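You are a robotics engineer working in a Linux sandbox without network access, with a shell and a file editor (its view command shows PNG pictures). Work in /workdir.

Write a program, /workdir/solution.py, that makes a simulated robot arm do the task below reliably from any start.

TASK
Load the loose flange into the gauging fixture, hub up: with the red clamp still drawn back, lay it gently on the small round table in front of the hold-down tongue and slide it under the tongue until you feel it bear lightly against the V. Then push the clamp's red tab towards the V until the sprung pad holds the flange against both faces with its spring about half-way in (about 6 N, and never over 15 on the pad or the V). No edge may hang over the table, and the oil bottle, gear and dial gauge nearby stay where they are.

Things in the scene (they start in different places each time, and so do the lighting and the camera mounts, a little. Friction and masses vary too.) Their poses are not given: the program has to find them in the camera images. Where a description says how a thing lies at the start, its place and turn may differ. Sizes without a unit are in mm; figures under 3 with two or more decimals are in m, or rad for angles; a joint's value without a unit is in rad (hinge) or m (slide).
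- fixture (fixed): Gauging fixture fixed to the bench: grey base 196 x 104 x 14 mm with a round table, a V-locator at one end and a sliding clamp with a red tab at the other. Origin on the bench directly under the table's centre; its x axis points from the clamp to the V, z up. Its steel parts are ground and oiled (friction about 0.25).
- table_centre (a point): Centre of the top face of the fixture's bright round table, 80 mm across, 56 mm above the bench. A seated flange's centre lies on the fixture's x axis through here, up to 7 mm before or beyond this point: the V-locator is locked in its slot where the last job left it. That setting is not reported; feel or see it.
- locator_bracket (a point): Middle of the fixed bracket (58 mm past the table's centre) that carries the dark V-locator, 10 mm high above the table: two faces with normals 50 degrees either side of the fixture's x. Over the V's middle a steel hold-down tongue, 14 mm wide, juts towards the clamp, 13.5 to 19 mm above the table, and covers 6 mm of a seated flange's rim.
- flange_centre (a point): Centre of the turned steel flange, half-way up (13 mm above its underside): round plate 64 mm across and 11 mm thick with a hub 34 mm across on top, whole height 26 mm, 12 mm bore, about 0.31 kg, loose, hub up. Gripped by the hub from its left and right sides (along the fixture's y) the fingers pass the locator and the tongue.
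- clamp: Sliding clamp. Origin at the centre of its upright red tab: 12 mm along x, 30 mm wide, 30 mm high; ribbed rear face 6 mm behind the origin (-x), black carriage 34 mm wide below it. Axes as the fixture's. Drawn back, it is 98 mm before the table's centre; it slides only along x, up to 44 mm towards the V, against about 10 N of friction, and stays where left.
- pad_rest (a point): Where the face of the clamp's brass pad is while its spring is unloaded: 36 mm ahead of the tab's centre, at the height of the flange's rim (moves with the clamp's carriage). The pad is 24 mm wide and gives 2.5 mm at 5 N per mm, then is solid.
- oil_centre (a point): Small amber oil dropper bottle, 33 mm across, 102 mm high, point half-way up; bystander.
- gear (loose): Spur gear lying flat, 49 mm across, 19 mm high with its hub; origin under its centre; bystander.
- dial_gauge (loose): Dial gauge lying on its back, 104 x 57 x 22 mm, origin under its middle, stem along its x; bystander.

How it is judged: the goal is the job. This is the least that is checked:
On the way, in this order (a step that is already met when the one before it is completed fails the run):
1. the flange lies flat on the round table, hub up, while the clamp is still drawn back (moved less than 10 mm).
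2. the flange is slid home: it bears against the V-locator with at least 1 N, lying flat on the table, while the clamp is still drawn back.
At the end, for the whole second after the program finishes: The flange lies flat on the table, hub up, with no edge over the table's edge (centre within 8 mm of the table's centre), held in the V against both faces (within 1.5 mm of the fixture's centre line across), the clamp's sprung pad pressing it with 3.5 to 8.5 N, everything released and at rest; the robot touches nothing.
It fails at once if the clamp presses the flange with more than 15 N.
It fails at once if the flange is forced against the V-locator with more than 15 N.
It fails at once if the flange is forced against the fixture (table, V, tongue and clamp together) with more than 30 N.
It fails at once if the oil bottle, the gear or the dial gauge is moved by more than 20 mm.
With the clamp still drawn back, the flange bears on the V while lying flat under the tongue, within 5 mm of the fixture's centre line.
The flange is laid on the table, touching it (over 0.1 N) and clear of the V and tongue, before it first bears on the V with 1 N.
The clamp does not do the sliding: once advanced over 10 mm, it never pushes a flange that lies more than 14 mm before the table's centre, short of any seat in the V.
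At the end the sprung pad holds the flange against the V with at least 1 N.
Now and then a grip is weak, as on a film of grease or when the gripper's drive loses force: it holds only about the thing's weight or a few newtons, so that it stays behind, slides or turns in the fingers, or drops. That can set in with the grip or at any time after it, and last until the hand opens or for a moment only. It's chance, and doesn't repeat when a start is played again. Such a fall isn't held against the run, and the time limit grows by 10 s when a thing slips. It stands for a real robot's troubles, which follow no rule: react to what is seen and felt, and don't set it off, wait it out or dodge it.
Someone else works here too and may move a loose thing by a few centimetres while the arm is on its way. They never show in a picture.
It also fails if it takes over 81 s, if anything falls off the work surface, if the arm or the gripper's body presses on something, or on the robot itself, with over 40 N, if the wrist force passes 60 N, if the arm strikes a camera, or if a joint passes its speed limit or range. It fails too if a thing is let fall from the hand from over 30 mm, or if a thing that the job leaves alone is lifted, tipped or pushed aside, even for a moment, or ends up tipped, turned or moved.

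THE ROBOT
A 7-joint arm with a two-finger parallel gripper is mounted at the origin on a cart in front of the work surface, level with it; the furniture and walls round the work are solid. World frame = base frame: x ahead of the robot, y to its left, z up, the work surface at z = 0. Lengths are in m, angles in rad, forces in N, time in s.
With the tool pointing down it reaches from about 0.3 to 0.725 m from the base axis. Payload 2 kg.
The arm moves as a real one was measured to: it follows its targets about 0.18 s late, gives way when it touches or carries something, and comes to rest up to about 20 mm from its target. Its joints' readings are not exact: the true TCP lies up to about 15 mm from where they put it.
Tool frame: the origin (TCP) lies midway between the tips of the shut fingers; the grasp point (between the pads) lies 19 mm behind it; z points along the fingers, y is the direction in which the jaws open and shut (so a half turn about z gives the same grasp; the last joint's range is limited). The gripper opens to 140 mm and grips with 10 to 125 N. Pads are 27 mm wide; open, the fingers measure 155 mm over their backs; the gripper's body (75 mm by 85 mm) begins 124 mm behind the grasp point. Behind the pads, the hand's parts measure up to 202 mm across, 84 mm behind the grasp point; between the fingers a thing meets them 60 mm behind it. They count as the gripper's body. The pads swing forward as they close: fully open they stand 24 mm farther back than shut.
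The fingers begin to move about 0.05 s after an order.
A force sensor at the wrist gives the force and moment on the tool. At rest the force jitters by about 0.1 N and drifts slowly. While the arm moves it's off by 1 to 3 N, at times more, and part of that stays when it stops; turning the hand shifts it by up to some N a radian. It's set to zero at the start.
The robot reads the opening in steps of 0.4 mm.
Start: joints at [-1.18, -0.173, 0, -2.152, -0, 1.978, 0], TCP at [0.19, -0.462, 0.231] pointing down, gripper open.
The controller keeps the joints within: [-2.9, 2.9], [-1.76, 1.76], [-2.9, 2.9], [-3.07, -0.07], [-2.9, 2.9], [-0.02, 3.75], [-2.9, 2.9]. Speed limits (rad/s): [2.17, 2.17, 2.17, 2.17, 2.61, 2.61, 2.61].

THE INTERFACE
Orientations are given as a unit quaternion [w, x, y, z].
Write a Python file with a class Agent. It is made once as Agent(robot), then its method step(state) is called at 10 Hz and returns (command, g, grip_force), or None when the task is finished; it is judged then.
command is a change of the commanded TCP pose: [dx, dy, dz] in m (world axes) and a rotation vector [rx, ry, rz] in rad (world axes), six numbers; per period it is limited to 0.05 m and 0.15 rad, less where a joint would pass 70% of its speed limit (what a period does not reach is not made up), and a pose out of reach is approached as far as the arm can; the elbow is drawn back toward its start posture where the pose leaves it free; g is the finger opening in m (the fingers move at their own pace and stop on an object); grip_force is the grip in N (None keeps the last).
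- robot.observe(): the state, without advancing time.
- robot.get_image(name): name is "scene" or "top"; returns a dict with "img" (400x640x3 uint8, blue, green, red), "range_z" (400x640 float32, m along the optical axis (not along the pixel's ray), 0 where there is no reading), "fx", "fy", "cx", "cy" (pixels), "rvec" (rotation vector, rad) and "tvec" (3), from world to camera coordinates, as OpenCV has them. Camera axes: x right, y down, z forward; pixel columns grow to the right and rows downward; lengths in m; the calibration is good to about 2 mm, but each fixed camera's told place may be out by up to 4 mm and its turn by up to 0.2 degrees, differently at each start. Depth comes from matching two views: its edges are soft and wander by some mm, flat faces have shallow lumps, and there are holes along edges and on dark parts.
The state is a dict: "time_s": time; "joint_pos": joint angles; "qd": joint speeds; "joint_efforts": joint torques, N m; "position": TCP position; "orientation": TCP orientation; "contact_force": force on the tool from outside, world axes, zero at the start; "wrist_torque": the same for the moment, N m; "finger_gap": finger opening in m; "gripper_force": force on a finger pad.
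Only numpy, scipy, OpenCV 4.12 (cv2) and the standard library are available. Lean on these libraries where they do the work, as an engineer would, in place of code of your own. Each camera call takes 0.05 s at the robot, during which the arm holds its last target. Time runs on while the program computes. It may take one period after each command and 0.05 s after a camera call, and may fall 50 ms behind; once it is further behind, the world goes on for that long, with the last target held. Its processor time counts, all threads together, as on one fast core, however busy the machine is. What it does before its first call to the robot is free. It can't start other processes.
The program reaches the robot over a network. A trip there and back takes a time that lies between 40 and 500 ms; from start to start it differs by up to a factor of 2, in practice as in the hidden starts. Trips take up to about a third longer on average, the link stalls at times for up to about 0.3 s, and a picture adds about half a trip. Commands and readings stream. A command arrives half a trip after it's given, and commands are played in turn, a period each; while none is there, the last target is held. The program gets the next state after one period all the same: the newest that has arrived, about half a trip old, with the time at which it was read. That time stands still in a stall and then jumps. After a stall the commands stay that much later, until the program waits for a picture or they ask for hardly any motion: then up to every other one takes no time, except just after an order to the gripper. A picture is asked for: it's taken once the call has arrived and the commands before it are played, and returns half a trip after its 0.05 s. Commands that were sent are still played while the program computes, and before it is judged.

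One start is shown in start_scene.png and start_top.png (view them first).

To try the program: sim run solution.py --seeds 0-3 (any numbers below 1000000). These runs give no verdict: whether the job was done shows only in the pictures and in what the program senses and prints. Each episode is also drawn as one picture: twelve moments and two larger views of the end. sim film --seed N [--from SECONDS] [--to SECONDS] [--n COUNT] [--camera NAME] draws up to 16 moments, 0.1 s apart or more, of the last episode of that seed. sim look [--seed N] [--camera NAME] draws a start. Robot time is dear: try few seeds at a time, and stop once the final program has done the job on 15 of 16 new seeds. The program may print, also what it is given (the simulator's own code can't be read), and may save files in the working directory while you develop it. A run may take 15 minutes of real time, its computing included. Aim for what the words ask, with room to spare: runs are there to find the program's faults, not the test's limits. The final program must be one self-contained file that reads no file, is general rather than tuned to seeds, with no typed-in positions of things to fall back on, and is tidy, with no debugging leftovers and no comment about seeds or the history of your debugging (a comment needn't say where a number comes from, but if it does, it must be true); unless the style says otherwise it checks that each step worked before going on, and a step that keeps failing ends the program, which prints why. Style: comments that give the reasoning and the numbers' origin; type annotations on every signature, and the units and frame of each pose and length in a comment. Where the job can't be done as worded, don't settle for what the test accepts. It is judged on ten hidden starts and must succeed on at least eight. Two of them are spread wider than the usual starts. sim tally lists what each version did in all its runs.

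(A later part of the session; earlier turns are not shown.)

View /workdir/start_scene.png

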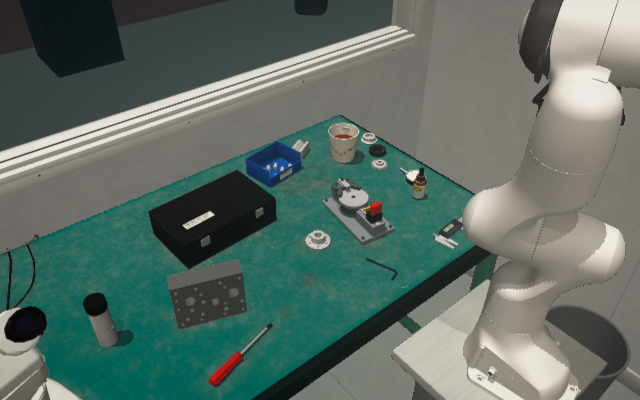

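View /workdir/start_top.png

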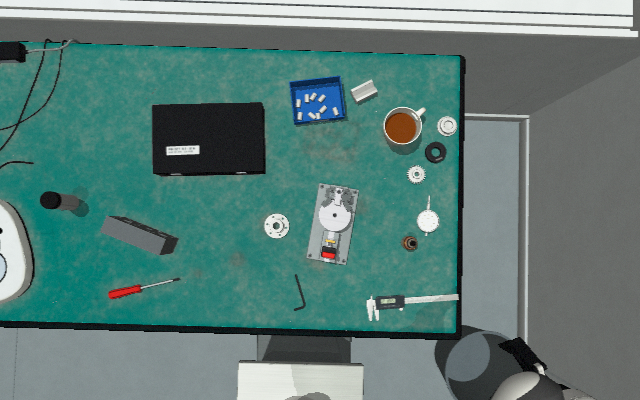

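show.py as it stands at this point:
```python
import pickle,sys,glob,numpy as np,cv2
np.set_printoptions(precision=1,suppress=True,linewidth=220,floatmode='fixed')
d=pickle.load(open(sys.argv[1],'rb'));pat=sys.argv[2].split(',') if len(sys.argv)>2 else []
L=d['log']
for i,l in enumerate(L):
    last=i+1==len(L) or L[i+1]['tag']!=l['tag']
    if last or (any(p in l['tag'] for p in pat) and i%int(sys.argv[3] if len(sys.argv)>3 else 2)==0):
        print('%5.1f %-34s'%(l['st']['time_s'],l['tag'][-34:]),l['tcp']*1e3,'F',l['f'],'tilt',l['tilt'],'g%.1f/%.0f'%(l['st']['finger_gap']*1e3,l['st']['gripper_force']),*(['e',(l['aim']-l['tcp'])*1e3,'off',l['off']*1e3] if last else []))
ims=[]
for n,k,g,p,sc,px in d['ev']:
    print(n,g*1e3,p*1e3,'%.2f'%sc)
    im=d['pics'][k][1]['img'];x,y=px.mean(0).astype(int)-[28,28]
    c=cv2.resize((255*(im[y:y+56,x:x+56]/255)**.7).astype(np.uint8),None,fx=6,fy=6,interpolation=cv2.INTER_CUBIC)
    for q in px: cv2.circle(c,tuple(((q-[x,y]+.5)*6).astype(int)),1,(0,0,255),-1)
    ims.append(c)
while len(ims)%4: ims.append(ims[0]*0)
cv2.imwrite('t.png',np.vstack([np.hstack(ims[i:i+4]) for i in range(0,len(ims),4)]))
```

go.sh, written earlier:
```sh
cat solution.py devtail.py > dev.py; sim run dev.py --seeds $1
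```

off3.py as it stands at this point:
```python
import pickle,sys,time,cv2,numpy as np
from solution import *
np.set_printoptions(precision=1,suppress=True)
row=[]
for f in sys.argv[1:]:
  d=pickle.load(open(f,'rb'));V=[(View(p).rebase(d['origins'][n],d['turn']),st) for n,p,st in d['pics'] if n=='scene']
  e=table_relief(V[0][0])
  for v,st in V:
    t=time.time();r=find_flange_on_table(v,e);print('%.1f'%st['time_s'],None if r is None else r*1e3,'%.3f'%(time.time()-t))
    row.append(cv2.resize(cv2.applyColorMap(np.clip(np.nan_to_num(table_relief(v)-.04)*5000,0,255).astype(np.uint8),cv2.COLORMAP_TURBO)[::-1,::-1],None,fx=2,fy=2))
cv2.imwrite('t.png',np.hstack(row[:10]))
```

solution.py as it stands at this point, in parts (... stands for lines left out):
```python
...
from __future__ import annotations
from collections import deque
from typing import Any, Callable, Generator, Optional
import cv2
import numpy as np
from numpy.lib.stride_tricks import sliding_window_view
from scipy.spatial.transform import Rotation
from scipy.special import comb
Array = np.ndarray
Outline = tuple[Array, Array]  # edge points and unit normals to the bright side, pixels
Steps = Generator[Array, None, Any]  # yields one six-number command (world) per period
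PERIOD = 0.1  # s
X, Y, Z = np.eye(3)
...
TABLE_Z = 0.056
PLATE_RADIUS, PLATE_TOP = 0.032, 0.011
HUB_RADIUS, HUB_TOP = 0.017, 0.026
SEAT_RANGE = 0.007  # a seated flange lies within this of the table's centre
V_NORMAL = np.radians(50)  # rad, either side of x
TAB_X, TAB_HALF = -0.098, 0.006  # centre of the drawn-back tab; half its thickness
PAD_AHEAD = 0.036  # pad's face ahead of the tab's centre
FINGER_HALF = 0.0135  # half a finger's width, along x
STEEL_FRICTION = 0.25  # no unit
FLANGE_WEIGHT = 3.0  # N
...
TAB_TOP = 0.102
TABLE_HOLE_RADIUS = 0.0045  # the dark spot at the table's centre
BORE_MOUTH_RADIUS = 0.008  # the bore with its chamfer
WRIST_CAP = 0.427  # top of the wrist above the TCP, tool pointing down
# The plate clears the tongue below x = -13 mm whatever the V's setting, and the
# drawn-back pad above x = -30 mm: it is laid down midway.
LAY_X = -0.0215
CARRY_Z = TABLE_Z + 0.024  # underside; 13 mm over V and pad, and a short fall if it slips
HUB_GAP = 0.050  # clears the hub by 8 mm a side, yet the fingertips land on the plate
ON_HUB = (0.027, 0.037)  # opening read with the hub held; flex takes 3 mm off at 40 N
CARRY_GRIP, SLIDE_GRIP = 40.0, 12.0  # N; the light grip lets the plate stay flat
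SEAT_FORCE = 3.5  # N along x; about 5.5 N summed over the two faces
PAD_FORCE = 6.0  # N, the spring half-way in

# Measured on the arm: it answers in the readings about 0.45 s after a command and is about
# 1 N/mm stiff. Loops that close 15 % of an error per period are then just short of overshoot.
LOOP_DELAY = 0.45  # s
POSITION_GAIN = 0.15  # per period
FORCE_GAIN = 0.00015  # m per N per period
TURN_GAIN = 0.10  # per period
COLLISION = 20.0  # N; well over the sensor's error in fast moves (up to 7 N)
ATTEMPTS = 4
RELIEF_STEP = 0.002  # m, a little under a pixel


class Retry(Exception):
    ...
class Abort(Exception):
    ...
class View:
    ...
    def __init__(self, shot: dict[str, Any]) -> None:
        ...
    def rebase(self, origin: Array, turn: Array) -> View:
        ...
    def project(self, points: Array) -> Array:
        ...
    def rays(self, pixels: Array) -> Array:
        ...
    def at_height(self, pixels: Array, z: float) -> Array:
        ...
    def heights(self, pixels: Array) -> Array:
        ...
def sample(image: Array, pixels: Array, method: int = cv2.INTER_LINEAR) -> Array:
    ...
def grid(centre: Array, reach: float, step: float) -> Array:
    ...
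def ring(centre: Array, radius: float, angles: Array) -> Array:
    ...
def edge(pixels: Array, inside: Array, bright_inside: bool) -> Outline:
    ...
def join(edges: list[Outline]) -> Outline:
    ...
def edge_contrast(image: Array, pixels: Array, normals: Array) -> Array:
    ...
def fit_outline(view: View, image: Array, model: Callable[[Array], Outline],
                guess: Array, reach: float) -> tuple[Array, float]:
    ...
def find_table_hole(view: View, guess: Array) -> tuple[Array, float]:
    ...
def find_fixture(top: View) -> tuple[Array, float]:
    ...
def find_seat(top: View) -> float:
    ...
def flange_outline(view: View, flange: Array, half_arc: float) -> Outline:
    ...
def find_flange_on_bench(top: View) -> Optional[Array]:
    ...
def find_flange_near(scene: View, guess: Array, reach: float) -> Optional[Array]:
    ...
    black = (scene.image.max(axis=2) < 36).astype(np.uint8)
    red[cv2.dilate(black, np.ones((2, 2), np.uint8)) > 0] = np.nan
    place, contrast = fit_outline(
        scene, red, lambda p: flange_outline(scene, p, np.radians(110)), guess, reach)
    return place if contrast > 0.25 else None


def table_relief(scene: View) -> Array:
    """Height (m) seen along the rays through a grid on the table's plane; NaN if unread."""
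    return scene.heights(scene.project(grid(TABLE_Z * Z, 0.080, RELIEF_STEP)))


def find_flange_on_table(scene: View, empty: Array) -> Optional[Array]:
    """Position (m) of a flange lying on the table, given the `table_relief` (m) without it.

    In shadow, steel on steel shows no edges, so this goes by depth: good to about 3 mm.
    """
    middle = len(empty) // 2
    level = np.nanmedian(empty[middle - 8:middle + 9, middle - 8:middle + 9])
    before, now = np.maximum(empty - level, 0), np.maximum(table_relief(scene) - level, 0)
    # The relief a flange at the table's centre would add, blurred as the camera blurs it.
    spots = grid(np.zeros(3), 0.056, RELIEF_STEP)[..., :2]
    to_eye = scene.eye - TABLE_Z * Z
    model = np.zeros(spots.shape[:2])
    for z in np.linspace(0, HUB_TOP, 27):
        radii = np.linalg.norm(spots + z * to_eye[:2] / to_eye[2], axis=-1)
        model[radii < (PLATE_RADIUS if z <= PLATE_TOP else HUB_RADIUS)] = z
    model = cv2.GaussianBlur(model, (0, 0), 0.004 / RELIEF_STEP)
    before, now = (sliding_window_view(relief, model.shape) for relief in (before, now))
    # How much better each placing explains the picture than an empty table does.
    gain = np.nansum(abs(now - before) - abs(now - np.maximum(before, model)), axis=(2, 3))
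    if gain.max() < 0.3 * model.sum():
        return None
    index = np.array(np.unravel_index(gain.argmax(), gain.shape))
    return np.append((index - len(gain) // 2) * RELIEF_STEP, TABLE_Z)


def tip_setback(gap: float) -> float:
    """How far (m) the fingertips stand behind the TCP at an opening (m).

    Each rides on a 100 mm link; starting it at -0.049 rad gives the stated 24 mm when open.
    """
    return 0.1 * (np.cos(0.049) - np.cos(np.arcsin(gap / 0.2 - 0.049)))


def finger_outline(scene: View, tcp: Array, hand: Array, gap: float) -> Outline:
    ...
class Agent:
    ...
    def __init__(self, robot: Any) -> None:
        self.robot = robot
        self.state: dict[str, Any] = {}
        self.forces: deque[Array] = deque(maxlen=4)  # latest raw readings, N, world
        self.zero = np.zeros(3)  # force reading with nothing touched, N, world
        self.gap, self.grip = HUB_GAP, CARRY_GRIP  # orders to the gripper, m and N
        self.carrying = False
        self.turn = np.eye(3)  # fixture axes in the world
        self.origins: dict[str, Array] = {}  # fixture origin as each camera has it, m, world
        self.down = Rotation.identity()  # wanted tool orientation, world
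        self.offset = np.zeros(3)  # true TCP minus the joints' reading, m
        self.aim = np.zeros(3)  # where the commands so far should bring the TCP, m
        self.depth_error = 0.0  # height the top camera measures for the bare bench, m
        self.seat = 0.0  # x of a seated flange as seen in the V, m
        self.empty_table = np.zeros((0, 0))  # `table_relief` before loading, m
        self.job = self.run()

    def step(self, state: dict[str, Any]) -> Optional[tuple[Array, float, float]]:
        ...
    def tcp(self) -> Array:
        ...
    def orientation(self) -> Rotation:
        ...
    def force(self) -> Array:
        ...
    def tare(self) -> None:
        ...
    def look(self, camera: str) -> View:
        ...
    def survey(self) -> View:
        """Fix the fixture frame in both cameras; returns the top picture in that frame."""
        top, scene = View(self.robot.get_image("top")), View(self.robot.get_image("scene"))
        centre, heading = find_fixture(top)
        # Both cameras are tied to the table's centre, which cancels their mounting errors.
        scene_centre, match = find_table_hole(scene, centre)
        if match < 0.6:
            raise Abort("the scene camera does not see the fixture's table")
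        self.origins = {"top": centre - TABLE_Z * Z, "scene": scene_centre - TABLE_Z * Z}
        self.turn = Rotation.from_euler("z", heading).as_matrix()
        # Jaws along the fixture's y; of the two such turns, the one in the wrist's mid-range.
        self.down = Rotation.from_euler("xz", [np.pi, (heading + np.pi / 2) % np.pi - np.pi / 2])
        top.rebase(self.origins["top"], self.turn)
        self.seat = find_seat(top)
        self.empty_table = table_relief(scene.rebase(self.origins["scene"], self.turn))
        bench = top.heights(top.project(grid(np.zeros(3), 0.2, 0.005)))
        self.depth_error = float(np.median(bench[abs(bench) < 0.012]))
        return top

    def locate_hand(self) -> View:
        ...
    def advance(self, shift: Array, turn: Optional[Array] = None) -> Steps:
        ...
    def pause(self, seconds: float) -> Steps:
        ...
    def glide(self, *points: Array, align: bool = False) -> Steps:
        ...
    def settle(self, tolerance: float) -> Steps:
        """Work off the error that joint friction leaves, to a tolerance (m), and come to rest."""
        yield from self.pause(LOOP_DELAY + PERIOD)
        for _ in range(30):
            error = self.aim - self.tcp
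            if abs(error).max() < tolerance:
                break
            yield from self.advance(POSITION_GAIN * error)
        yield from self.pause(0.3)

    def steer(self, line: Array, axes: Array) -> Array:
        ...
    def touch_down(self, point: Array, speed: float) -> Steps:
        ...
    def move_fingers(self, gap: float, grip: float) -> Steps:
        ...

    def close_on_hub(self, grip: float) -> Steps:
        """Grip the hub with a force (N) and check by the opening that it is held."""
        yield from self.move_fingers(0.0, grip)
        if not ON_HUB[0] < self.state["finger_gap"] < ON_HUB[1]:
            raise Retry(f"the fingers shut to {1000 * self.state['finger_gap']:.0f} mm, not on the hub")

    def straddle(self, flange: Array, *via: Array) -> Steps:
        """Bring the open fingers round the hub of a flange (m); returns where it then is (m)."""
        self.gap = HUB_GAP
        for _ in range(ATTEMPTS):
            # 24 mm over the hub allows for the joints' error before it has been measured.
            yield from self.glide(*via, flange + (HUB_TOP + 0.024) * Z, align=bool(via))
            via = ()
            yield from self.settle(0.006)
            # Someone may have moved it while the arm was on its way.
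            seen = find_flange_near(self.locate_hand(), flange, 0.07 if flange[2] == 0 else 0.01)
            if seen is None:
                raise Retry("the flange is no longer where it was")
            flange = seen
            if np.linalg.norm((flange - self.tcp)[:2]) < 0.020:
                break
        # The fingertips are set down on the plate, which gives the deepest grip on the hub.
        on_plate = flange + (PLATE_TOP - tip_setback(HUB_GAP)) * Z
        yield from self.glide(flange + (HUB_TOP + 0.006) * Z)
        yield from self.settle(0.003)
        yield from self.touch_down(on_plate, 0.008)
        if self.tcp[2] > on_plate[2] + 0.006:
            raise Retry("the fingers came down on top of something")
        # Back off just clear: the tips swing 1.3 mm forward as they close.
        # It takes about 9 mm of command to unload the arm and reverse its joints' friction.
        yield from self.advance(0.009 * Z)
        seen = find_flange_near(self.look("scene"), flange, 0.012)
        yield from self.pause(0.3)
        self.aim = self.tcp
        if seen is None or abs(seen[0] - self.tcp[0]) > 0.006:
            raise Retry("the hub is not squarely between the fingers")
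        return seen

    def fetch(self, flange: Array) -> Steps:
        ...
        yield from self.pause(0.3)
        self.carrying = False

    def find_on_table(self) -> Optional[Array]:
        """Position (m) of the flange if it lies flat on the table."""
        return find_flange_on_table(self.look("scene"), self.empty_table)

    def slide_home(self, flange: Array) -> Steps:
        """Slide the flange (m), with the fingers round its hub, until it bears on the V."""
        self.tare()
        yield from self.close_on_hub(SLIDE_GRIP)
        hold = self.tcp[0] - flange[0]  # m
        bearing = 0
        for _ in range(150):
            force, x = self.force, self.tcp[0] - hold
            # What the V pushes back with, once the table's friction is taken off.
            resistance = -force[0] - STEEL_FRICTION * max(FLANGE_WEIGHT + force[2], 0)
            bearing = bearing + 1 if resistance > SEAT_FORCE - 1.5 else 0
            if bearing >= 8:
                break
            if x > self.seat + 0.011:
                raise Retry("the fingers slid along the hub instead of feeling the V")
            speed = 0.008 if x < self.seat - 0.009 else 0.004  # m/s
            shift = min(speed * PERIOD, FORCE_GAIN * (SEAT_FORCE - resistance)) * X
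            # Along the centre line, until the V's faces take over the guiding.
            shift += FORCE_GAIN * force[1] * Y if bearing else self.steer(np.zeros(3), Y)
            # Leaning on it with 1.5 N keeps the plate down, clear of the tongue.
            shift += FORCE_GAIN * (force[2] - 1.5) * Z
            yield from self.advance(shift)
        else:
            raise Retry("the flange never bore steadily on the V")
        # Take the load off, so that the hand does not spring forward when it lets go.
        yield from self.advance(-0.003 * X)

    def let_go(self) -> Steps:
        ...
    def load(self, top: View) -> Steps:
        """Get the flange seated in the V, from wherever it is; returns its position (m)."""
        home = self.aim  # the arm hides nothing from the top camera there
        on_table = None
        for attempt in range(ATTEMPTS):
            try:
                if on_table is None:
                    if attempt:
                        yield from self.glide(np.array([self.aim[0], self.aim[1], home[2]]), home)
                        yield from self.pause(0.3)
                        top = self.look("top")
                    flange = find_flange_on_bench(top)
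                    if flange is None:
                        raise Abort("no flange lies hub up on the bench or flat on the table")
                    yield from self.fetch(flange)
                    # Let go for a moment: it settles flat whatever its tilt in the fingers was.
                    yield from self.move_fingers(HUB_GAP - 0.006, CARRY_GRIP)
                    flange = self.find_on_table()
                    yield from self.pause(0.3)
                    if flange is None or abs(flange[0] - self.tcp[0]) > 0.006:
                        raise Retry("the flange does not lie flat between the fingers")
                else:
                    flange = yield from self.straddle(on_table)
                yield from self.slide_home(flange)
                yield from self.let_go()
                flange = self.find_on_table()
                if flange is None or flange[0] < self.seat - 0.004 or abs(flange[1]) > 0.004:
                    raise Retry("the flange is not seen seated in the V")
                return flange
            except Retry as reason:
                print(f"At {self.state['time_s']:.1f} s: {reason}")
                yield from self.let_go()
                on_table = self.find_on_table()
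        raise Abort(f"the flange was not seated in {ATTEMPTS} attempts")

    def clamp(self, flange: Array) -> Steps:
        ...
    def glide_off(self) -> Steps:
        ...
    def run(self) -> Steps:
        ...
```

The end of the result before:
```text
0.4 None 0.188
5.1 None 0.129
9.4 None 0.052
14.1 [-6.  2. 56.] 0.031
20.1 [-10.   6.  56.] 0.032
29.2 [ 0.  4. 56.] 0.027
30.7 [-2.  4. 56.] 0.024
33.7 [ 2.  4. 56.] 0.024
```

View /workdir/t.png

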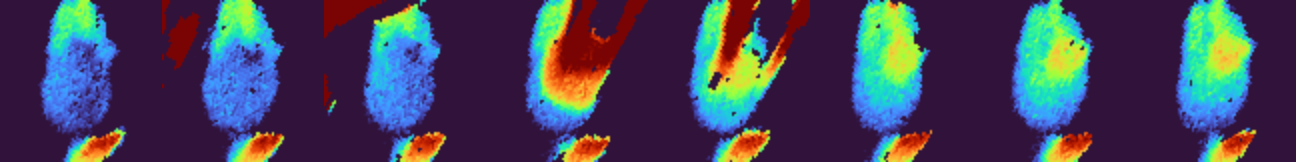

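```bash
cd /workdir; python3 - <<'E'
s=open('solution.py').read()
def rep(a,b,n=1):
    global s
    assert a in s,a
    s=s.replace(a,b)
a=s.index('def table_relief');b=s.index('def tip_setback')
s=s[:a]+s[a:b].replace('scene','view').replace('by depth: good to about 3 mm.','by depth: good to about\n    2 mm from the top camera and 5 mm from the scene camera.')+s[b:]
rep('''self.empty_table = table_relief(scene.rebase(self.origins["scene"], self.turn))''','''scene.rebase(self.origins["scene"], self.turn)
        self.empty_table = {"top": table_relief(top), "scene": table_relief(scene)}''')
rep("self.empty_table = np.zeros((0, 0))  # `table_relief` before loading, m","self.empty_table: dict[str, Array] = {}  # each camera's `table_relief` at the start, m")
rep("TURN_GAIN = 0.10  # per period","TURN_GAIN = 0.05  # per period; slower than the position loop, which it disturbs")
a=s.index('    def straddle');b=s.index('    def slide_home')
s=s[:a]+'''    def approach(self, flange: Array) -> Steps:
        """Bring the open hand over a flange (m) and measure it there; returns the scene picture."""
        self.gap = HUB_GAP
        above = np.array([flange[0], flange[1], self.aim[2]])
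        # 24 mm over the hub allows for the joints' error before it has been measured.
        yield from self.glide(above, flange + (HUB_TOP + 0.024) * Z, align=True)
        yield from self.settle(0.008)
        return self.locate_hand()

    def straddle(self, flange: Array) -> Steps:
        """Lower the open fingers round the hub of a flange (m), their tips just off its plate."""
        yield from self.glide(flange + (HUB_TOP + 0.008) * Z)
        yield from self.settle(0.003)
        # Feeling for the plate gives the deepest grip that the 15 mm hub allows.
        on_plate = flange + (PLATE_TOP - tip_setback(HUB_GAP)) * Z
        yield from self.touch_down(on_plate, 0.008)
        if self.tcp[2] > on_plate[2] + 0.006:
            raise Retry("the fingers came down on top of something")
        # The tips swing 1.3 mm forward as they close. It takes about 9 mm of command to unload
        # the arm, reverse its joints' friction and lift that much.
        yield from self.advance(0.009 * Z)

    def pick(self, flange: Array) -> Steps:
        """Grip a flange (m) on the bench; returns the TCP's place relative to it (m)."""
        for _ in range(ATTEMPTS):
            scene = yield from self.approach(flange)
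            # Someone may have moved it while the arm was on its way.
            flange = find_flange_near(scene, flange, 0.07)
            if flange is None:
                raise Retry("the flange is no longer where it was")
            if np.linalg.norm((flange - self.tcp)[:2]) < 0.025:
                break
        yield from self.straddle(flange)
        flange = find_flange_near(self.look("scene"), flange, 0.012)
        yield from self.pause(0.3)
        if flange is None or abs(flange[0] - self.tcp[0]) > 0.006:
            raise Retry("the hub is not squarely between the fingers")
        yield from self.close_on_hub(CARRY_GRIP)
        self.aim = self.tcp
        return (self.tcp - flange) * (X + Z)  # the jaws centre it in y

    def lay_down(self, hold: Array) -> Steps:
        """Lay the flange, held with the TCP at `hold` (m) from it, before the tongue."""
        hover = np.array([LAY_X, 0, CARRY_Z]) + hold
        yield from self.glide(np.array([self.aim[0], self.aim[1], hover[2] + 0.01]))
        # In from the side, between clamp and locator. The path ends going down, so that the
        # joints' friction need not reverse for the descent: that throws the hand 5 mm in x.
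        yield from self.glide(hover + self.aim[1] / 2 * Y + 0.03 * Z, hover + 0.03 * Z, hover)
        yield from self.settle(0.008)
        self.locate_hand()
        self.aim = hover
        yield from self.settle(0.003)
        on_table = hover + (TABLE_Z - CARRY_Z) * Z
        yield from self.touch_down(on_table, 0.005)
        yield from self.pause(0.3)
        height = self.tcp[2] - on_table[2]
        # Letting go for a moment lays it flat, whatever its tilt in the fingers was.
        self.carrying = False
        yield from self.move_fingers(HUB_GAP - 0.006, CARRY_GRIP)
        yield from self.pause(0.2)
        if height > 0.005:
            raise Retry(f"the flange touched down {1000 * height:.0f} mm too soon")

    def seen_at(self, flange: Array) -> bool:
        """Whether the scene camera bears out that the flange lies about here (m) on the table."""
        seen = find_flange_on_table(self.look("scene"), self.empty_table["scene"])
        return seen is not None and bool(np.linalg.norm(seen - flange) < 0.012)

'''+s[b:]
a=s.index('    def slide_home');b=s.index('    def clamp')
s=s[:a]+'''    def slide_home(self, hold: float) -> Steps:
        """Slide the flange, `hold` (m) behind the TCP in x, into the V; returns its place (m)."""
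        self.tare()
        yield from self.close_on_hub(SLIDE_GRIP)
        bearing = 0  # periods
        for _ in range(150):
            force, x = self.force, self.tcp[0] - hold
            # What the V pushes back with, once the table's friction is taken off.
            resistance = -force[0] - STEEL_FRICTION * max(FLANGE_WEIGHT + force[2], 0)
            bearing = bearing + 1 if resistance > SEAT_FORCE / 2 else 0
            if bearing >= 6:
                break
            if x > self.seat + 0.011:
                raise Retry("the fingers slid along the hub instead of feeling the V")
            speed = 0.008 if x < self.seat - 0.006 else 0.005  # m/s
            shift = min(speed * PERIOD, 2 * FORCE_GAIN * (SEAT_FORCE - resistance)) * X
            # Along the centre line, until the V's faces take over the guiding.
            shift += FORCE_GAIN * force[1] * Y if resistance > 1 else self.steer(np.zeros(3), Y)
            # Leaning on it with 1.5 N keeps the plate down, clear of the tongue.
            shift += FORCE_GAIN * (force[2] - 1.5) * Z
            yield from self.advance(shift)
        else:
            raise Retry("the flange never bore steadily on the V")
        # Take the load off, so that the hand does not spring forward when it lets go.
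        yield from self.advance(-0.004 * X)
        if x < self.seat - 0.005:  # the tongue's tip would stop it 6 mm short
            raise Retry("the flange was stopped short of the V")
        return np.array([x, 0, TABLE_Z])

    def let_go(self) -> Steps:
        """Open and lift the hand until the fingertips would clear the tab."""
        self.carrying = False
        yield from self.move_fingers(HUB_GAP, self.grip)
        self.aim = self.tcp
        yield from self.advance(-0.006 * X)  # joint friction throws a rising hand forward
        yield from self.glide(self.aim + max(TAB_TOP + 0.03 - self.aim[2], 0) * Z)

    def load(self, top: View) -> Steps:
        """Get the flange seated in the V, from wherever it lies; returns its position (m)."""
        home = self.aim  # there the arm hides nothing from the top camera
        for attempt in range(ATTEMPTS):
            if attempt:
                yield from self.glide(np.array([self.aim[0], self.aim[1], home[2]]), home)
                top = self.look("top")
            try:
                flange = find_flange_on_table(top, self.empty_table["top"])
                if flange is not None:
                    yield from self.approach(flange)
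                    yield from self.straddle(flange)
                    yield from self.pause(0.8)
                    hold = self.tcp - flange
                else:
                    flange = find_flange_on_bench(top)
                    if flange is None:
                        raise Abort("no flange lies hub up on the bench or on the table")
                    hold = yield from self.pick(flange)
                    yield from self.lay_down(hold)
                flange = yield from self.slide_home(hold[0])
                yield from self.let_go()
                if self.seen_at(flange):
                    return flange
                raise Retry("the flange is not seen in the V")
            except Retry as reason:
                print(f"At {self.state['time_s']:.1f} s: {reason}")
                yield from self.let_go()
        raise Abort(f"the flange was not seated in {ATTEMPTS} attempts")

'''+s[b:]
rep('''        flange = self.find_on_table()
        if flange is None or abs(flange[0]) > SEAT_RANGE + 0.002 or abs(flange[1]) > 0.003:
''','''        if not self.seen_at(flange):
''')
rep('''not on the hub")
''','''not on the hub")
        self.carrying = True
''')
rep("SEAT_FORCE = 3.5  # N along x; about 5.5 N summed over the two faces","SEAT_FORCE = 4.0  # N along x; about 6 N summed over the two faces")
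rep('''            error = self.aim - self.tcp
            if abs''','''            error = (self.aim - self.tcp) * (X + Y)
            if abs''')
rep('"""Work off the error that joint friction leaves, to a tolerance (m), and come to rest."""','"""Work off the x and y error that joint friction leaves, to a tolerance (m), and rest."""')
open('solution.py','w').write(s)
E
sed -i "s/if n=='scene'\]/if n==sys.argv[1]]/; s/sys.argv\[1:\]/sys.argv[2:]/" off3.py; python3 off3.py top data/r_8*
sh go.sh 0; python3 show.py $(ls -t data/r_*|head -1) lay_down/touch,slide,clamp
```

```text
0.1 None 0.411
4.9 None 0.056
13.9 [-24. -24.  56.] 0.045
33.5 [ 8.  0. 56.] 0.047
33.9 [ 8. -2. 56.] 0.054
seed 0: ran (53.1 s, 0.32 s of it while the program computed)
  peaks (forces smoothed over 0.04 s; joint_speed as a share of its limit): {'wrist_N': 16.35, 'joint_speed': 0.33}
  printed:
    Flange seated and clamped after 51.0 s.
    data/r_9_1445.pkl seat 2.8
seed 0 drawn, picture: /workdir/pics/film_11_0.png
1 run
  3.2 pick/approach/glide                [-150.8  199.7   65.6] F [-5.3 -2.7 -0.5] tilt [-0.1  0.5 -3.6] g49.9/0 e [  9.4   3.9 -15.6] off [0.0 0.0 0.0]
  4.1 pick/approach/settle/pause         [-148.7  201.1   48.7] F [-5.6 -2.6 -0.1] tilt [-0.2  0.6 -1.0] g49.9/0 e [7.4 2.5 1.3] off [0.0 0.0 0.0]
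  5.2 pick/straddle/glide                [-148.0  202.4   44.5] F [-5.6 -3.3  0.1] tilt [-0.4  0.4 -0.9] g49.9/0 e [  3.4   1.8 -10.5] off [-1.3  2.3 -2.9]
  6.1 pick/straddle/settle/pause         [-144.7  203.4   35.3] F [-5.4 -2.5 -0.4] tilt [-0.5  0.4 -0.9] g49.9/0 e [ 0.1  0.8 -1.3] off [-1.3  2.3 -2.9]
  8.7 pick/straddle/touch_down           [-144.5  203.5    8.5] F [-0.2 -0.3 -0.0] tilt [-0.5 -0.0  0.0] g49.9/0 e [-0.1  0.7 25.5] off [-1.3  2.3 -2.9]
  8.8 pick/straddle                      [-144.6  203.6    7.9] F [-0.6 -0.4  2.5] tilt [-0.5 -0.0  0.0] g49.9/1 e [0.0 0.0 0.0] off [-1.3  2.3 -2.9]
  9.3 pick/pause                         [-144.4  203.7    8.1] F [-0.2 -0.6  0.7] tilt [-0.4 -0.0  0.0] g49.9/0 e [-0.1 -0.1 -0.2] off [-1.3  2.3 -2.9]
  9.8 ck/close_on_hub/move_fingers/pause [-142.3  203.6   11.3] F [-0.0 -0.9 -0.1] tilt [-0.2 -0.3 -0.0] g30.8/42 e [-2.2  0.0 -3.4] off [-1.3  2.3 -2.9]
 12.0 lay_down/glide                     [-26.1   7.3  99.4] F [ 0.3 -1.3 -2.8] tilt [-0.4 -0.5 -0.3] g30.8/42 e [ 5.8 -7.3 -8.2] off [-1.3  2.3 -2.9]
 12.6 lay_down/settle/pause              [-30.8   0.7  86.7] F [-0.3  0.1 -2.3] tilt [-0.5  0.7 -0.0] g30.8/42 e [10.5 -0.7  4.5] off [-1.3  2.3 -2.9]
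 13.2 lay_down/settle                    [-28.3   1.1  87.7] F [-0.1 -0.0 -2.2] tilt [-0.2  0.5 -0.1] g30.8/42 e [ 8.0 -1.1  3.5] off [-1.3  2.3 -2.9]
 14.5 lay_down/settle/pause              [-21.9   4.8  87.1] F [-0.2 -0.2 -2.3] tilt [ 0.0  0.3 -0.1] g30.8/42 e [ 1.6 -4.8  4.2] off [-1.5  5.8 -3.0]
 15.2 lay_down/settle                    [-21.5   3.2  87.3] F [-0.3 -0.5 -2.2] tilt [ 0.2  0.3 -0.2] g30.8/42 e [ 1.2 -3.2  4.0] off [-1.5  5.8 -3.0]
 15.5 lay_down/settle/pause              [-21.0   1.4  87.3] F [-0.3 -0.5 -2.5] tilt [ 0.2  0.3 -0.2] g30.8/42 e [ 0.7 -1.4  4.0] off [-1.5  5.8 -3.0]
 15.7 lay_down/touch_down                [-20.8   1.1  87.3] F [0.3 0.3 0.1] tilt [ 0.2  0.3 -0.2] g30.8/42
 15.9 lay_down/touch_down                [-20.9   1.4  86.9] F [-0.1  0.6 -0.1] tilt [ 0.3  0.3 -0.2] g30.8/42
 16.1 lay_down/touch_down                [-20.5   1.4  84.6] F [-0.0  0.4  0.2] tilt [ 0.3  0.3 -0.2] g30.8/42
 16.3 lay_down/touch_down                [-19.7   1.0  80.8] F [-0.1 -0.0  0.2] tilt [ 0.3  0.3 -0.2] g30.8/42
 16.5 lay_down/touch_down                [-19.0   0.7  77.7] F [ 0.3  0.7 -0.1] tilt [ 0.3  0.3 -0.2] g30.8/42
 16.7 lay_down/touch_down                [-18.5   0.6  75.6] F [-0.1  0.7 -0.1] tilt [ 0.3  0.3 -0.2] g30.8/42
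 16.9 lay_down/touch_down                [-18.0   0.6  74.4] F [ 0.4  0.3 -0.0] tilt [ 0.3  0.3 -0.2] g30.8/42
 17.1 lay_down/touch_down                [-17.7   0.7  73.6] F [0.2 0.4 0.4] tilt [ 0.3  0.2 -0.2] g30.8/42
 17.3 lay_down/touch_down                [-17.5   0.7  72.9] F [0.0 0.2 0.0] tilt [ 0.4  0.2 -0.2] g30.8/42
 17.5 lay_down/touch_down                [-17.9   0.8  71.9] F [ 0.2 -0.4 -0.3] tilt [ 0.4  0.2 -0.2] g30.8/42
 17.7 lay_down/touch_down                [-18.5   0.8  70.6] F [-0.3  0.0 -0.3] tilt [ 0.4  0.2 -0.2] g30.8/42
 17.9 lay_down/touch_down                [-19.2   0.8  69.5] F [-0.1  0.6 -0.3] tilt [ 0.4  0.2 -0.2] g30.8/42
 18.1 lay_down/touch_down                [-19.6   0.8  68.4] F [-0.3  0.5  2.0] tilt [ 0.4  0.2 -0.2] g30.8/42
 18.2 lay_down/touch_down                [-19.6   0.8  68.4] F [-0.3  0.5  1.4] tilt [ 0.4  0.2 -0.2] g30.8/42 e [-0.7 -0.8 22.8] off [-1.5  5.8 -3.0]
 18.5 lay_down/pause                     [-19.3   0.9  68.5] F [-0.5  0.4  3.0] tilt [ 0.5  0.1 -0.2] g30.8/42 e [-0.2 -0.1 -0.0] off [-1.5  5.8 -3.0]
 19.0 lay_down/move_fingers/pause        [-17.9   0.9  68.6] F [0.5 0.0 2.4] tilt [ 0.5 -0.2 -0.2] g44.1/0 e [-1.6 -0.1 -0.1] off [-1.5  5.8 -3.0]
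 19.2 lay_down/pause                     [-17.7   1.0  68.6] F [0.5 0.2 2.5] tilt [ 0.5 -0.2 -0.2] g44.1/0 e [-1.8 -0.2 -0.2] off [-1.5  5.8 -3.0]
 19.3 me/close_on_hub/move_fingers/pause [-17.7   1.0  68.6] F [-0.0  0.1 -0.0] tilt [ 0.5 -0.2 -0.2] g44.1/0
 19.5 me/close_on_hub/move_fingers/pause [-17.7   1.0  68.6] F [ 0.1  0.0 -0.1] tilt [ 0.5 -0.2 -0.2] g41.7/0
 19.7 me/close_on_hub/move_fingers/pause [-17.5   1.1  68.7] F [-0.1  0.4  0.4] tilt [ 0.5 -0.2 -0.2] g32.8/14 e [-2.0 -0.3 -0.3] off [-1.5  5.8 -3.0]
 19.9 slide_home                         [-17.5   1.1  68.8] F [-0.2  0.3  0.4] tilt [ 0.5 -0.2 -0.2] g32.8/14
 20.1 slide_home                         [-17.5   1.1  68.8] F [-0.2  0.3  0.6] tilt [ 0.5 -0.2 -0.2] g32.8/14
 20.3 slide_home                         [-17.6   1.1  68.8] F [-0.3  0.3  0.7] tilt [ 0.5 -0.2 -0.2] g32.8/14
 20.5 slide_home                         [-17.5   1.1  68.8] F [-0.2  0.5  0.6] tilt [ 0.5 -0.2 -0.2] g32.8/14
 20.7 slide_home                         [-17.5   1.1  68.8] F [-0.1  0.7  0.4] tilt [ 0.5 -0.2 -0.2] g32.8/14
 20.9 slide_home                         [-17.5   1.1  68.8] F [-0.3  0.7  0.3] tilt [ 0.5 -0.2 -0.1] g32.8/14
 21.1 slide_home                         [-17.2   1.0  68.7] F [-0.9  0.6  0.9] tilt [ 0.5 -0.2 -0.1] g32.8/14
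 21.3 slide_home                         [-15.6   0.5  68.8] F [-1.7  0.7  0.9] tilt [ 0.4 -0.3 -0.1] g32.8/14
 21.5 slide_home                         [-13.5   0.1  68.8] F [-1.7  0.9  0.9] tilt [ 0.4 -0.4 -0.1] g32.8/14
 21.7 slide_home                         [-11.4  -0.1  68.8] F [-1.5  0.5  0.9] tilt [ 0.3 -0.5 -0.1] g32.8/14
 21.9 slide_home                         [-9.1 -0.3 68.8] F [-1.3  0.3  1.8] tilt [ 0.3 -0.6 -0.0] g32.8/14
 22.1 slide_home                         [-6.8 -0.4 68.9] F [-1.5  0.2  1.5] tilt [ 0.3 -0.7  0.0] g32.8/14
 22.3 slide_home                         [-4.5 -0.4 68.8] F [-1.5  0.4  1.6] tilt [ 0.2 -0.8  0.0] g32.8/14
 22.5 slide_home                         [-2.1 -0.2 68.9] F [-1.6  0.5  1.8] tilt [ 0.2 -0.9  0.1] g32.8/14
 22.7 slide_home                         [ 0.4 -0.2 68.9] F [-1.2  0.2  1.7] tilt [ 0.2 -1.0  0.1] g32.8/14
 22.9 slide_home                         [ 2.9  0.0 68.9] F [-1.8  0.5  2.2] tilt [ 0.2 -1.1  0.1] g32.8/14
 23.1 slide_home                         [ 3.0 -0.1 68.9] F [-2.3 -0.0  2.3] tilt [ 0.2 -0.9  0.2] g32.8/14
 23.3 slide_home                         [ 3.1 -0.2 68.9] F [-2.8  0.2  2.3] tilt [ 0.1 -0.8  0.2] g32.8/14
 23.5 slide_home                         [ 3.3 -0.4 69.0] F [-3.0  0.1  2.4] tilt [ 0.1 -0.6  0.2] g32.8/14
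 23.7 slide_home                         [ 3.6 -0.6 68.9] F [-3.3 -0.5  2.3] tilt [ 0.1 -0.4  0.2] g32.8/14
 23.9 slide_home                         [ 3.9 -0.9 69.0] F [-3.2 -0.5  2.1] tilt [ 0.0 -0.2  0.2] g32.8/14
 24.1 slide_home                         [ 4.3 -1.2 69.0] F [-3.4 -0.5  1.7] tilt [ 0.0 -0.2  0.2] g32.8/14
 24.3 slide_home                         [ 4.4 -1.4 69.0] F [-3.7 -0.5  2.1] tilt [0.0 0.0 0.2] g32.8/14
 24.5 slide_home                         [ 4.4 -1.4 69.0] F [-3.8 -0.6  2.4] tilt [-0.0  0.1  0.2] g32.8/14 e [-23.9   2.2  -0.5] off [-1.5  5.8 -3.0]
 25.1 let_go/move_fingers/pause          [ 5.8 -1.4 68.9] F [-0.4  0.2 -0.2] tilt [-0.0  0.2  0.2] g49.9/0 e [-25.3   2.2  -0.5] off [-1.5  5.8 -3.0]
 25.2 let_go                             [ 6.1 -1.3 68.8] F [-0.5  0.3 -0.0] tilt [-0.0  0.2  0.2] g49.9/0 e [0.0 0.0 0.0] off [-1.5  5.8 -3.0]
 25.9 let_go/glide                       [ 7.8 -1.1 71.2] F [-0.4  0.4 -0.8] tilt [ 0.0 -0.0  0.2] g49.9/0 e [-1.7 -0.2 60.8] off [-1.5  5.8 -3.0]
 26.6 clamp/glide                        [ 11.3  -0.2 129.4] F [-0.6  0.3 -0.4] tilt [ 0.2 -0.9  0.3] g49.9/0
 26.8 clamp/glide                        [ 10.7  -0.2 129.2] F [-0.3 -0.2 -0.0] tilt [ 0.2 -0.8  0.3] g17.2/0
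 26.9 clamp/glide                        [  3.7  -0.3 126.7] F [ 0.7  0.5 -0.3] tilt [ 0.2 -0.3  0.3] g0.0/0
 27.2 clamp/glide                        [-39.5  -0.1 125.1] F [-0.5 -0.3  0.3] tilt [0.3 1.4 0.3] g0.0/0
 27.3 clamp/glide                        [-58.5   0.4 127.4] F [-1.4  0.3 -0.4] tilt [0.3 1.5 0.4] g0.0/0 e [-71.0  -0.4   4.6] off [-1.5  5.8 -3.0]
 27.4 clamp/settle/pause                 [-71.9   0.8 129.7] F [-0.2  0.0  0.5] tilt [0.4 1.4 0.5] g0.0/0
 27.6 clamp/settle/pause                 [-103.9    1.2  129.1] F [-0.9  0.2  0.0] tilt [0.5 1.6 0.6] g0.0/0
 27.8 clamp/settle/pause                 [-126.3    1.6  129.9] F [-1.6  0.2  0.3] tilt [0.5 1.5 0.7] g0.0/0
 28.0 clamp/settle/pause                 [-130.5    1.7  130.9] F [-1.0  0.2  0.3] tilt [0.5 1.2 0.7] g0.0/0
 28.2 clamp/settle/pause                 [-130.4    1.7  130.6] F [-0.8  0.3  0.3] tilt [0.5 1.2 0.7] g0.0/0 e [ 0.9 -1.7  1.4] off [-1.5  5.8 -3.0]
 28.4 clamp/glide                        [-130.4    1.7  130.6] F [-0.7  0.4  0.4] tilt [0.5 1.2 0.7] g0.0/0
 28.4 clamp/glide                        [-130.4    1.6  130.6] F [-0.9  0.4  0.4] tilt [0.5 1.2 0.7] g0.0/0
 28.8 clamp/glide                        [-131.2    1.6  126.1] F [-0.7  0.5  0.4] tilt [0.5 0.9 0.7] g0.0/0
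 28.9 clamp/glide                        [-132.3    1.6  124.0] F [-0.9  0.3  0.5] tilt [0.5 1.0 0.7] g0.0/0 e [  2.8  -1.6 -40.0] off [-1.5  5.8 -3.0]
 28.9 clamp/settle/pause                 [-132.0    1.5  121.1] F [-0.4  0.3  1.2] tilt [0.5 0.8 0.7] g0.0/0
 29.2 clamp/settle/pause                 [-132.6    1.3  103.3] F [ 0.2 -0.2  0.5] tilt [0.5 0.6 0.6] g0.0/0
 29.4 clamp/settle/pause                 [-133.9    1.0   86.6] F [-0.6 -0.0 -0.3] tilt [0.4 0.9 0.6] g0.0/0
 29.5 clamp/settle/pause                 [-133.8    1.0   83.7] F [-0.5  0.3 -0.4] tilt [0.4 1.0 0.6] g0.0/0 e [ 4.3 -1.0  0.3] off [-1.5  5.8 -3.0]
 29.6 clamp/settle                       [-133.7    0.9   83.4] F [-0.6  0.3  0.1] tilt [0.4 1.0 0.6] g0.0/0 e [ 4.2 -0.9  0.6] off [-1.5  5.8 -3.0]
 29.8 clamp/settle/pause                 [-133.4    1.0   83.5] F [-0.4  0.4  0.0] tilt [0.4 1.0 0.6] g0.0/0
 29.9 clamp/settle/pause                 [-133.4    1.0   83.5] F [-0.4  0.4  0.0] tilt [0.4 1.0 0.6] g0.0/0 e [ 3.9 -1.0  0.5] off [-1.5  5.8 -3.0]
 30.0 clamp                              [-133.2    1.0   83.5] F [-0.0  0.1  0.0] tilt [0.4 0.9 0.6] g0.0/0
 30.1 clamp                              [-133.0    1.0   83.6] F [-0.1 -0.2  0.2] tilt [0.4 0.9 0.6] g0.0/0
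 30.4 clamp                              [-132.7    1.0   83.6] F [ 0.1 -0.2 -0.1] tilt [0.4 0.9 0.6] g0.0/0
 30.6 clamp                              [-132.1    0.9   83.8] F [ 0.1 -0.3  0.2] tilt [0.4 0.8 0.7] g0.0/0
 30.8 clamp                              [-131.3    0.8   84.0] F [-0.1 -0.0  0.5] tilt [0.4 0.6 0.7] g0.0/0
 31.0 clamp                              [-130.5    0.7   84.1] F [-0.2 -0.3  0.6] tilt [0.3 0.5 0.7] g0.0/0
 31.2 clamp                              [-129.7    0.5   84.4] F [-0.0 -0.0  0.4] tilt [0.3 0.4 0.7] g0.0/0
 31.4 clamp                              [-128.3    0.4   84.8] F [ 0.1 -0.1  0.2] tilt [0.3 0.3 0.7] g0.0/0
 31.6 clamp                              [-126.5    0.1   84.8] F [-0.2 -0.1  0.2] tilt [0.3 0.2 0.7] g0.0/0
 31.8 clamp                              [-124.8    0.0   84.6] F [-0.2  0.0  0.3] tilt [0.2 0.2 0.6] g0.0/0
 32.0 clamp                              [-122.9   -0.2   84.4] F [ 0.1 -0.0  0.1] tilt [0.2 0.2 0.5] g0.0/0
 32.2 clamp                              [-121.1   -0.2   84.1] F [-0.0 -0.1  0.4] tilt [0.2 0.2 0.5] g0.0/0
 32.4 clamp                              [-119.3   -0.3   83.9] F [-0.2  0.1  0.3] tilt [0.1 0.1 0.4] g0.0/0
 32.6 clamp                              [-117.5   -0.4   83.8] F [-0.1 -0.2  0.0] tilt [0.1 0.1 0.3] g0.0/0
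 32.8 clamp                              [-116.6   -0.4   83.3] F [-1.2 -0.2  1.1] tilt [0.1 0.1 0.3] g0.0/1
 33.0 clamp                              [-116.5   -0.4   83.0] F [-2.8 -0.3  1.5] tilt [0.1 0.2 0.3] g0.0/1
 33.2 clamp                              [-116.4   -0.4   82.6] F [-3.9  0.1  2.3] tilt [0.1 0.2 0.2] g0.0/2
 33.4 clamp                              [-116.3   -0.5   82.4] F [-5.0 -0.0  2.9] tilt [0.1 0.2 0.2] g-0.0/2
 33.6 clamp                              [-116.2   -0.4   82.3] F [-6.2 -0.1  3.5] tilt [0.1 0.2 0.2] g-0.0/3
 33.8 clamp                              [-116.2   -0.5   82.2] F [-6.9  0.0  3.4] tilt [0.0 0.3 0.2] g-0.0/3
 34.0 clamp                              [-116.2   -0.5   82.3] F [-7.4 -0.3  3.5] tilt [0.0 0.5 0.2] g-0.0/4
 34.2 clamp                              [-116.1   -0.5   82.4] F [-7.9 -0.3  3.7] tilt [0.0 0.7 0.1] g-0.0/4
 34.4 clamp                              [-116.2   -0.5   82.4] F [-8.2 -0.2  3.6] tilt [-0.0  0.9  0.1] g-0.0/4
 34.6 clamp                              [-116.2   -0.6   82.4] F [-9.1 -0.3  3.6] tilt [-0.0  1.0  0.1] g-0.0/4
 34.8 clamp                              [-116.1   -0.6   82.5] F [-9.4 -0.3  3.9] tilt [-0.0  1.1  0.1] g-0.0/5
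 35.0 clamp                              [-116.2   -0.6   82.5] F [-9.8 -0.5  3.7] tilt [-0.1  1.3  0.1] g-0.0/5
 35.2 clamp                              [-115.3   -0.6   82.6] F [-9.8 -0.5  3.1] tilt [-0.1  1.3  0.1] g-0.0/5
 35.4 clamp                              [-114.1   -0.6   82.6] F [-10.0  -0.6   3.1] tilt [-0.1  1.2  0.0] g-0.0/5
 35.6 clamp                              [-112.7   -0.6   82.6] F [-10.0  -0.9   2.8] tilt [-0.1  1.2  0.0] g-0.0/5
 35.8 clamp                              [-111.4   -0.6   82.6] F [-10.0  -0.6   2.4] tilt [-0.1  1.2  0.0] g-0.0/5
 36.0 clamp                              [-110.1   -0.5   82.6] F [-10.3  -0.7   2.5] tilt [-0.1  1.1  0.0] g-0.0/5
 36.2 clamp                              [-108.8   -0.5   82.6] F [-10.1  -0.6   2.3] tilt [-0.1  1.1  0.0] g-0.0/5
 36.4 clamp                              [-107.4   -0.5   82.7] F [-10.3  -0.7   1.6] tilt [-0.1  1.1  0.0] g-0.0/5
 36.6 clamp                              [-106.0   -0.5   82.7] F [-10.0  -0.6   1.5] tilt [-0.1  1.0  0.0] g-0.0/5
 36.8 clamp                              [-104.6   -0.5   82.6] F [-10.4  -0.8   1.2] tilt [-0.1  1.0  0.0] g-0.0/5
 37.0 clamp                              [-103.2   -0.5   82.7] F [-10.0  -0.5   1.3] tilt [-0.1  1.0  0.0] g-0.0/5
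 37.2 clamp                              [-101.7   -0.5   82.7] F [-10.0  -0.8   1.1] tilt [-0.1  0.9  0.0] g-0.0/5
 37.4 clamp                              [-100.3   -0.5   82.7] F [-10.0  -1.2   0.8] tilt [-0.1  0.9 -0.0] g-0.0/5
 37.6 clamp                              [-98.8  -0.5  82.7] F [-9.8 -1.2  0.5] tilt [-0.1  0.8  0.0] g-0.0/5
 37.8 clamp                              [-97.2  -0.4  82.7] F [-10.0  -1.6   0.5] tilt [-0.1  0.8  0.0] g-0.0/5
 38.0 clamp                              [-95.6  -0.4  82.8] F [-9.9 -1.3 -0.0] tilt [-0.1  0.7  0.0] g-0.0/5
 38.2 clamp                              [-94.1  -0.4  82.7] F [-10.0  -1.6  -0.4] tilt [-0.2  0.7  0.0] g-0.0/5
 38.4 clamp                              [-92.5  -0.4  82.8] F [-9.6 -1.5 -0.2] tilt [-0.2  0.7  0.0] g-0.0/5
 38.6 clamp                              [-91.6  -0.4  82.8] F [-9.7 -1.5 -0.6] tilt [-0.2  0.6  0.0] g-0.0/5
 38.8 clamp                              [-91.1  -0.4  82.8] F [-9.7 -1.5 -0.7] tilt [-0.2  0.6  0.0] g-0.0/5
 39.0 clamp                              [-90.6  -0.3  82.8] F [-9.6 -1.3 -1.0] tilt [-0.2  0.6  0.0] g-0.0/5
 39.2 clamp                              [-90.0  -0.4  82.8] F [-10.1  -1.3  -1.2] tilt [-0.2  0.6  0.0] g-0.0/5
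 39.4 clamp                              [-89.4  -0.3  82.8] F [-10.2  -1.3  -1.3] tilt [-0.2  0.6  0.0] g-0.0/5
 39.6 clamp                              [-88.9  -0.3  82.8] F [-10.0  -1.5  -1.6] tilt [-0.2  0.5  0.0] g-0.0/5
 39.8 clamp                              [-88.3  -0.3  82.8] F [-10.1  -1.8  -1.4] tilt [-0.2  0.5  0.0] g-0.0/5
 40.0 clamp                              [-87.7  -0.3  82.8] F [-10.2  -1.6  -1.7] tilt [-0.2  0.5  0.0] g-0.0/5
 40.2 clamp                              [-87.1  -0.3  82.9] F [-10.2  -1.8  -2.1] tilt [-0.2  0.5  0.0] g-0.0/5
 40.4 clamp                              [-86.5  -0.3  82.8] F [-10.0  -1.8  -2.2] tilt [-0.2  0.5  0.0] g-0.0/5
 40.6 clamp                              [-85.9  -0.3  82.8] F [-10.0  -1.7  -2.2] tilt [-0.2  0.5  0.0] g-0.0/5
 40.8 clamp                              [-85.3  -0.3  82.9] F [-10.2  -1.6  -2.4] tilt [-0.2  0.4  0.0] g-0.0/5
 41.0 clamp                              [-84.6  -0.3  82.9] F [-10.3  -1.8  -2.4] tilt [-0.2  0.4  0.0] g-0.0/5
 41.2 clamp                              [-84.0  -0.3  82.9] F [-10.0  -2.0  -2.7] tilt [-0.2  0.4  0.0] g-0.0/5
 41.4 clamp                              [-83.3  -0.3  82.9] F [-10.1  -1.9  -3.2] tilt [-0.2  0.4  0.0] g-0.0/5
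 41.5 clamp                              [-82.7  -0.3  82.9] F [-10.2  -1.7  -3.2] tilt [-0.2  0.4 -0.0] g-0.0/5
 41.8 clamp                              [-81.9  -0.3  82.9] F [-10.2  -1.6  -3.4] tilt [-0.2  0.3 -0.0] g-0.0/5
 42.0 clamp                              [-81.2  -0.2  82.9] F [-10.0  -2.1  -3.4] tilt [-0.2  0.3  0.0] g-0.0/5
 42.2 clamp                              [-80.5  -0.2  82.9] F [-9.9 -2.1 -4.0] tilt [-0.2  0.3  0.0] g-0.0/5
 42.4 clamp                              [-79.9  -0.3  82.9] F [-10.5  -2.3  -3.5] tilt [-0.2  0.3 -0.0] g-0.0/5
 42.6 clamp                              [-79.8  -0.2  83.0] F [-10.9  -2.2  -3.6] tilt [-0.2  0.3 -0.0] g-0.0/5
 42.8 clamp                              [-79.7  -0.2  82.9] F [-11.3  -2.3  -3.6] tilt [-0.2  0.3 -0.0] g-0.0/6
 43.0 clamp                              [-79.5  -0.2  83.0] F [-11.6  -2.2  -3.3] tilt [-0.2  0.3 -0.0] g-0.0/6
 43.2 clamp                              [-79.4  -0.2  83.0] F [-12.0  -2.2  -3.3] tilt [-0.2  0.3  0.0] g-0.0/6
 43.4 clamp                              [-79.3  -0.2  83.0] F [-12.2  -2.1  -3.3] tilt [-0.2  0.3 -0.0] g-0.0/6
 43.6 clamp                              [-79.3  -0.2  83.0] F [-12.5  -2.0  -3.3] tilt [-0.2  0.4 -0.0] g-0.0/6
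 43.8 clamp                              [-79.2  -0.3  83.0] F [-13.0  -2.1  -3.3] tilt [-0.2  0.4 -0.0] g-0.0/6
 43.9 clamp                              [-79.1  -0.3  83.1] F [-12.9  -2.2  -3.4] tilt [-0.2  0.5 -0.0] g-0.0/6
 44.2 clamp                              [-79.1  -0.3  83.1] F [-13.2  -2.4  -3.6] tilt [-0.2  0.5 -0.0] g-0.0/7
 44.4 clamp                              [-79.0  -0.3  83.1] F [-13.3  -2.4  -3.7] tilt [-0.2  0.5 -0.0] g-0.0/7
 44.6 clamp                              [-79.0  -0.3  83.1] F [-13.4  -2.3  -3.7] tilt [-0.2  0.5 -0.0] g-0.0/7
 44.8 clamp                              [-79.0  -0.3  83.1] F [-13.5  -2.3  -3.8] tilt [-0.2  0.5 -0.0] g-0.0/7
 45.0 clamp                              [-78.9  -0.3  83.1] F [-13.6  -2.4  -3.9] tilt [-0.2  0.5 -0.0] g-0.0/7
 45.2 clamp                              [-78.9  -0.3  83.1] F [-13.6  -2.4  -4.0] tilt [-0.2  0.5 -0.0] g-0.0/7
 45.4 clamp                              [-78.9  -0.3  83.1] F [-13.7  -2.5  -4.1] tilt [-0.2  0.5 -0.0] g-0.0/7
 45.6 clamp                              [-78.8  -0.3  83.1] F [-13.8  -2.5  -4.2] tilt [-0.2  0.5 -0.0] g-0.0/7
 45.8 clamp                              [-78.8  -0.3  83.1] F [-14.0  -2.4  -4.3] tilt [-0.2  0.5 -0.0] g-0.0/7
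 46.0 clamp                              [-78.8  -0.3  83.1] F [-13.8  -2.3  -4.6] tilt [-0.2  0.5 -0.0] g-0.0/7
 46.2 clamp                              [-78.8  -0.3  83.1] F [-14.1  -2.3  -4.6] tilt [-0.2  0.5 -0.0] g-0.0/7
 46.4 clamp                              [-78.7  -0.3  83.1] F [-14.2  -2.3  -4.6] tilt [-0.2  0.5 -0.0] g-0.0/7
 46.6 clamp                              [-78.7  -0.3  83.2] F [-14.1  -2.5  -4.6] tilt [-0.2  0.5 -0.0] g-0.0/7
 46.8 clamp                              [-78.7  -0.3  83.1] F [-14.3  -2.4  -4.8] tilt [-0.2  0.5 -0.0] g-0.0/7
 47.0 clamp                              [-78.7  -0.3  83.1] F [-14.4  -2.5  -4.7] tilt [-0.2  0.5 -0.0] g-0.0/7
 47.2 clamp                              [-78.6  -0.3  83.2] F [-14.5  -2.4  -4.8] tilt [-0.2  0.5 -0.0] g-0.0/7
 47.4 clamp                              [-78.5  -0.3  83.2] F [-14.6  -2.4  -5.0] tilt [-0.2  0.5 -0.0] g-0.0/7
 47.6 clamp                              [-78.5  -0.3  83.2] F [-14.7  -2.4  -5.0] tilt [-0.2  0.5 -0.0] g-0.0/7
 47.8 clamp                              [-78.5  -0.4  83.2] F [-14.7  -2.4  -5.0] tilt [-0.2  0.5 -0.0] g-0.0/7
 48.0 clamp                              [-78.5  -0.3  83.2] F [-14.8  -2.4  -5.0] tilt [-0.2  0.5 -0.0] g-0.0/7
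 48.2 clamp                              [-78.4  -0.3  83.2] F [-14.9  -2.5  -5.1] tilt [-0.2  0.5 -0.0] g-0.0/7
 48.4 clamp                              [-78.4  -0.3  83.2] F [-15.0  -2.5  -5.1] tilt [-0.2  0.5 -0.0] g-0.0/7
 48.6 clamp                              [-78.4  -0.3  83.2] F [-15.1  -2.5  -5.3] tilt [-0.2  0.5 -0.0] g-0.0/7
 48.8 clamp                              [-78.3  -0.3  83.2] F [-15.1  -2.3  -5.3] tilt [-0.2  0.5 -0.0] g-0.0/8
 48.9 clamp                              [-78.3  -0.3  83.2] F [-15.2  -2.4  -5.3] tilt [-0.2  0.5 -0.0] g-0.0/8 e [-51.2   0.3   0.8] off [-1.5  5.8 -3.0]
 49.0 clamp/glide_off                    [-78.3  -0.3  83.2] F [-15.3  -2.5  -5.2] tilt [-0.2  0.5 -0.0] g-0.0/8
 49.2 clamp/glide_off                    [-78.3  -0.3  83.2] F [-15.4  -2.4  -5.4] tilt [-0.2  0.5 -0.0] g-0.0/8
 49.4 clamp/glide_off                    [-78.5  -0.3  83.1] F [-12.4  -2.2  -4.7] tilt [-0.2  0.5 -0.0] g-0.0/6 e [-51.0   0.3   0.9] off [-1.5  5.8 -3.0]
 49.6 clamp/glide_off/pause              [-78.9   0.1  86.6] F [-6.7 -0.7 -3.4] tilt [-0.2  0.1  0.0] g-0.0/4
 49.8 clamp/glide_off/pause              [-79.0   1.1  94.9] F [-4.7 -0.6 -1.5] tilt [-0.1 -1.4  0.1] g-0.0/2 e [-50.5  -1.1 -10.9] off [-1.5  5.8 -3.0]
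 50.0 clamp/glide_off/glide              [-78.7   1.4 100.3] F [-3.6 -0.1 -0.4] tilt [-0.1 -2.2  0.2] g0.0/2
 50.2 clamp/glide_off/glide              [-67.9   1.9 105.9] F [ 0.1 -0.0 -0.6] tilt [ 0.0 -4.1  0.2] g-0.0/0
 50.4 clamp/glide_off/glide              [-62.3   2.0 115.6] F [ 0.4 -0.1 -1.2] tilt [ 0.1 -5.1  0.2] g-0.0/0
 50.5 clamp/glide_off/glide              [-59.9   2.1 125.7] F [-0.3  0.3 -1.3] tilt [ 0.1 -5.5  0.1] g0.0/0 e [-19.0  -0.8  32.8] off [-1.5  5.8 -3.0]
 50.6 clamp/glide_off/pause              [-58.9   2.2 138.8] F [ 0.3  0.2 -1.0] tilt [ 0.1 -5.6  0.1] g-0.0/0
 50.7 clamp/glide_off/pause              [-58.0   2.2 160.2] F [0.1 0.3 0.7] tilt [ 0.1 -6.0  0.1] g-0.0/0
 50.7 clamp/glide_off/pause              [-58.0   2.2 160.2] F [0.1 0.3 0.7] tilt [ 0.1 -6.0  0.1] g-0.0/0 e [-21.0  -0.9  -1.7] off [-1.5  5.8 -3.0]
 51.0                                    [-58.4   2.2 167.9] F [ 0.0 -0.1 -0.8] tilt [ 0.1 -6.1  0.1] g-0.0/0 e [-20.6  -0.9  -9.4] off [-1.5  5.8 -3.0]
locate_hand [-148.2  200.5   45.4] [-149.4  202.8   45.4] 0.66
find_flange_near [-141.4  203.6    0.0] [-144.6  204.1    0.0] 0.55
find_flange_near [-144.6  204.1    0.0] [-143.6  203.9    0.0] 0.38
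locate_hand [-21.6   0.9  87.1] [-21.9   4.4  87.1] 0.71
```

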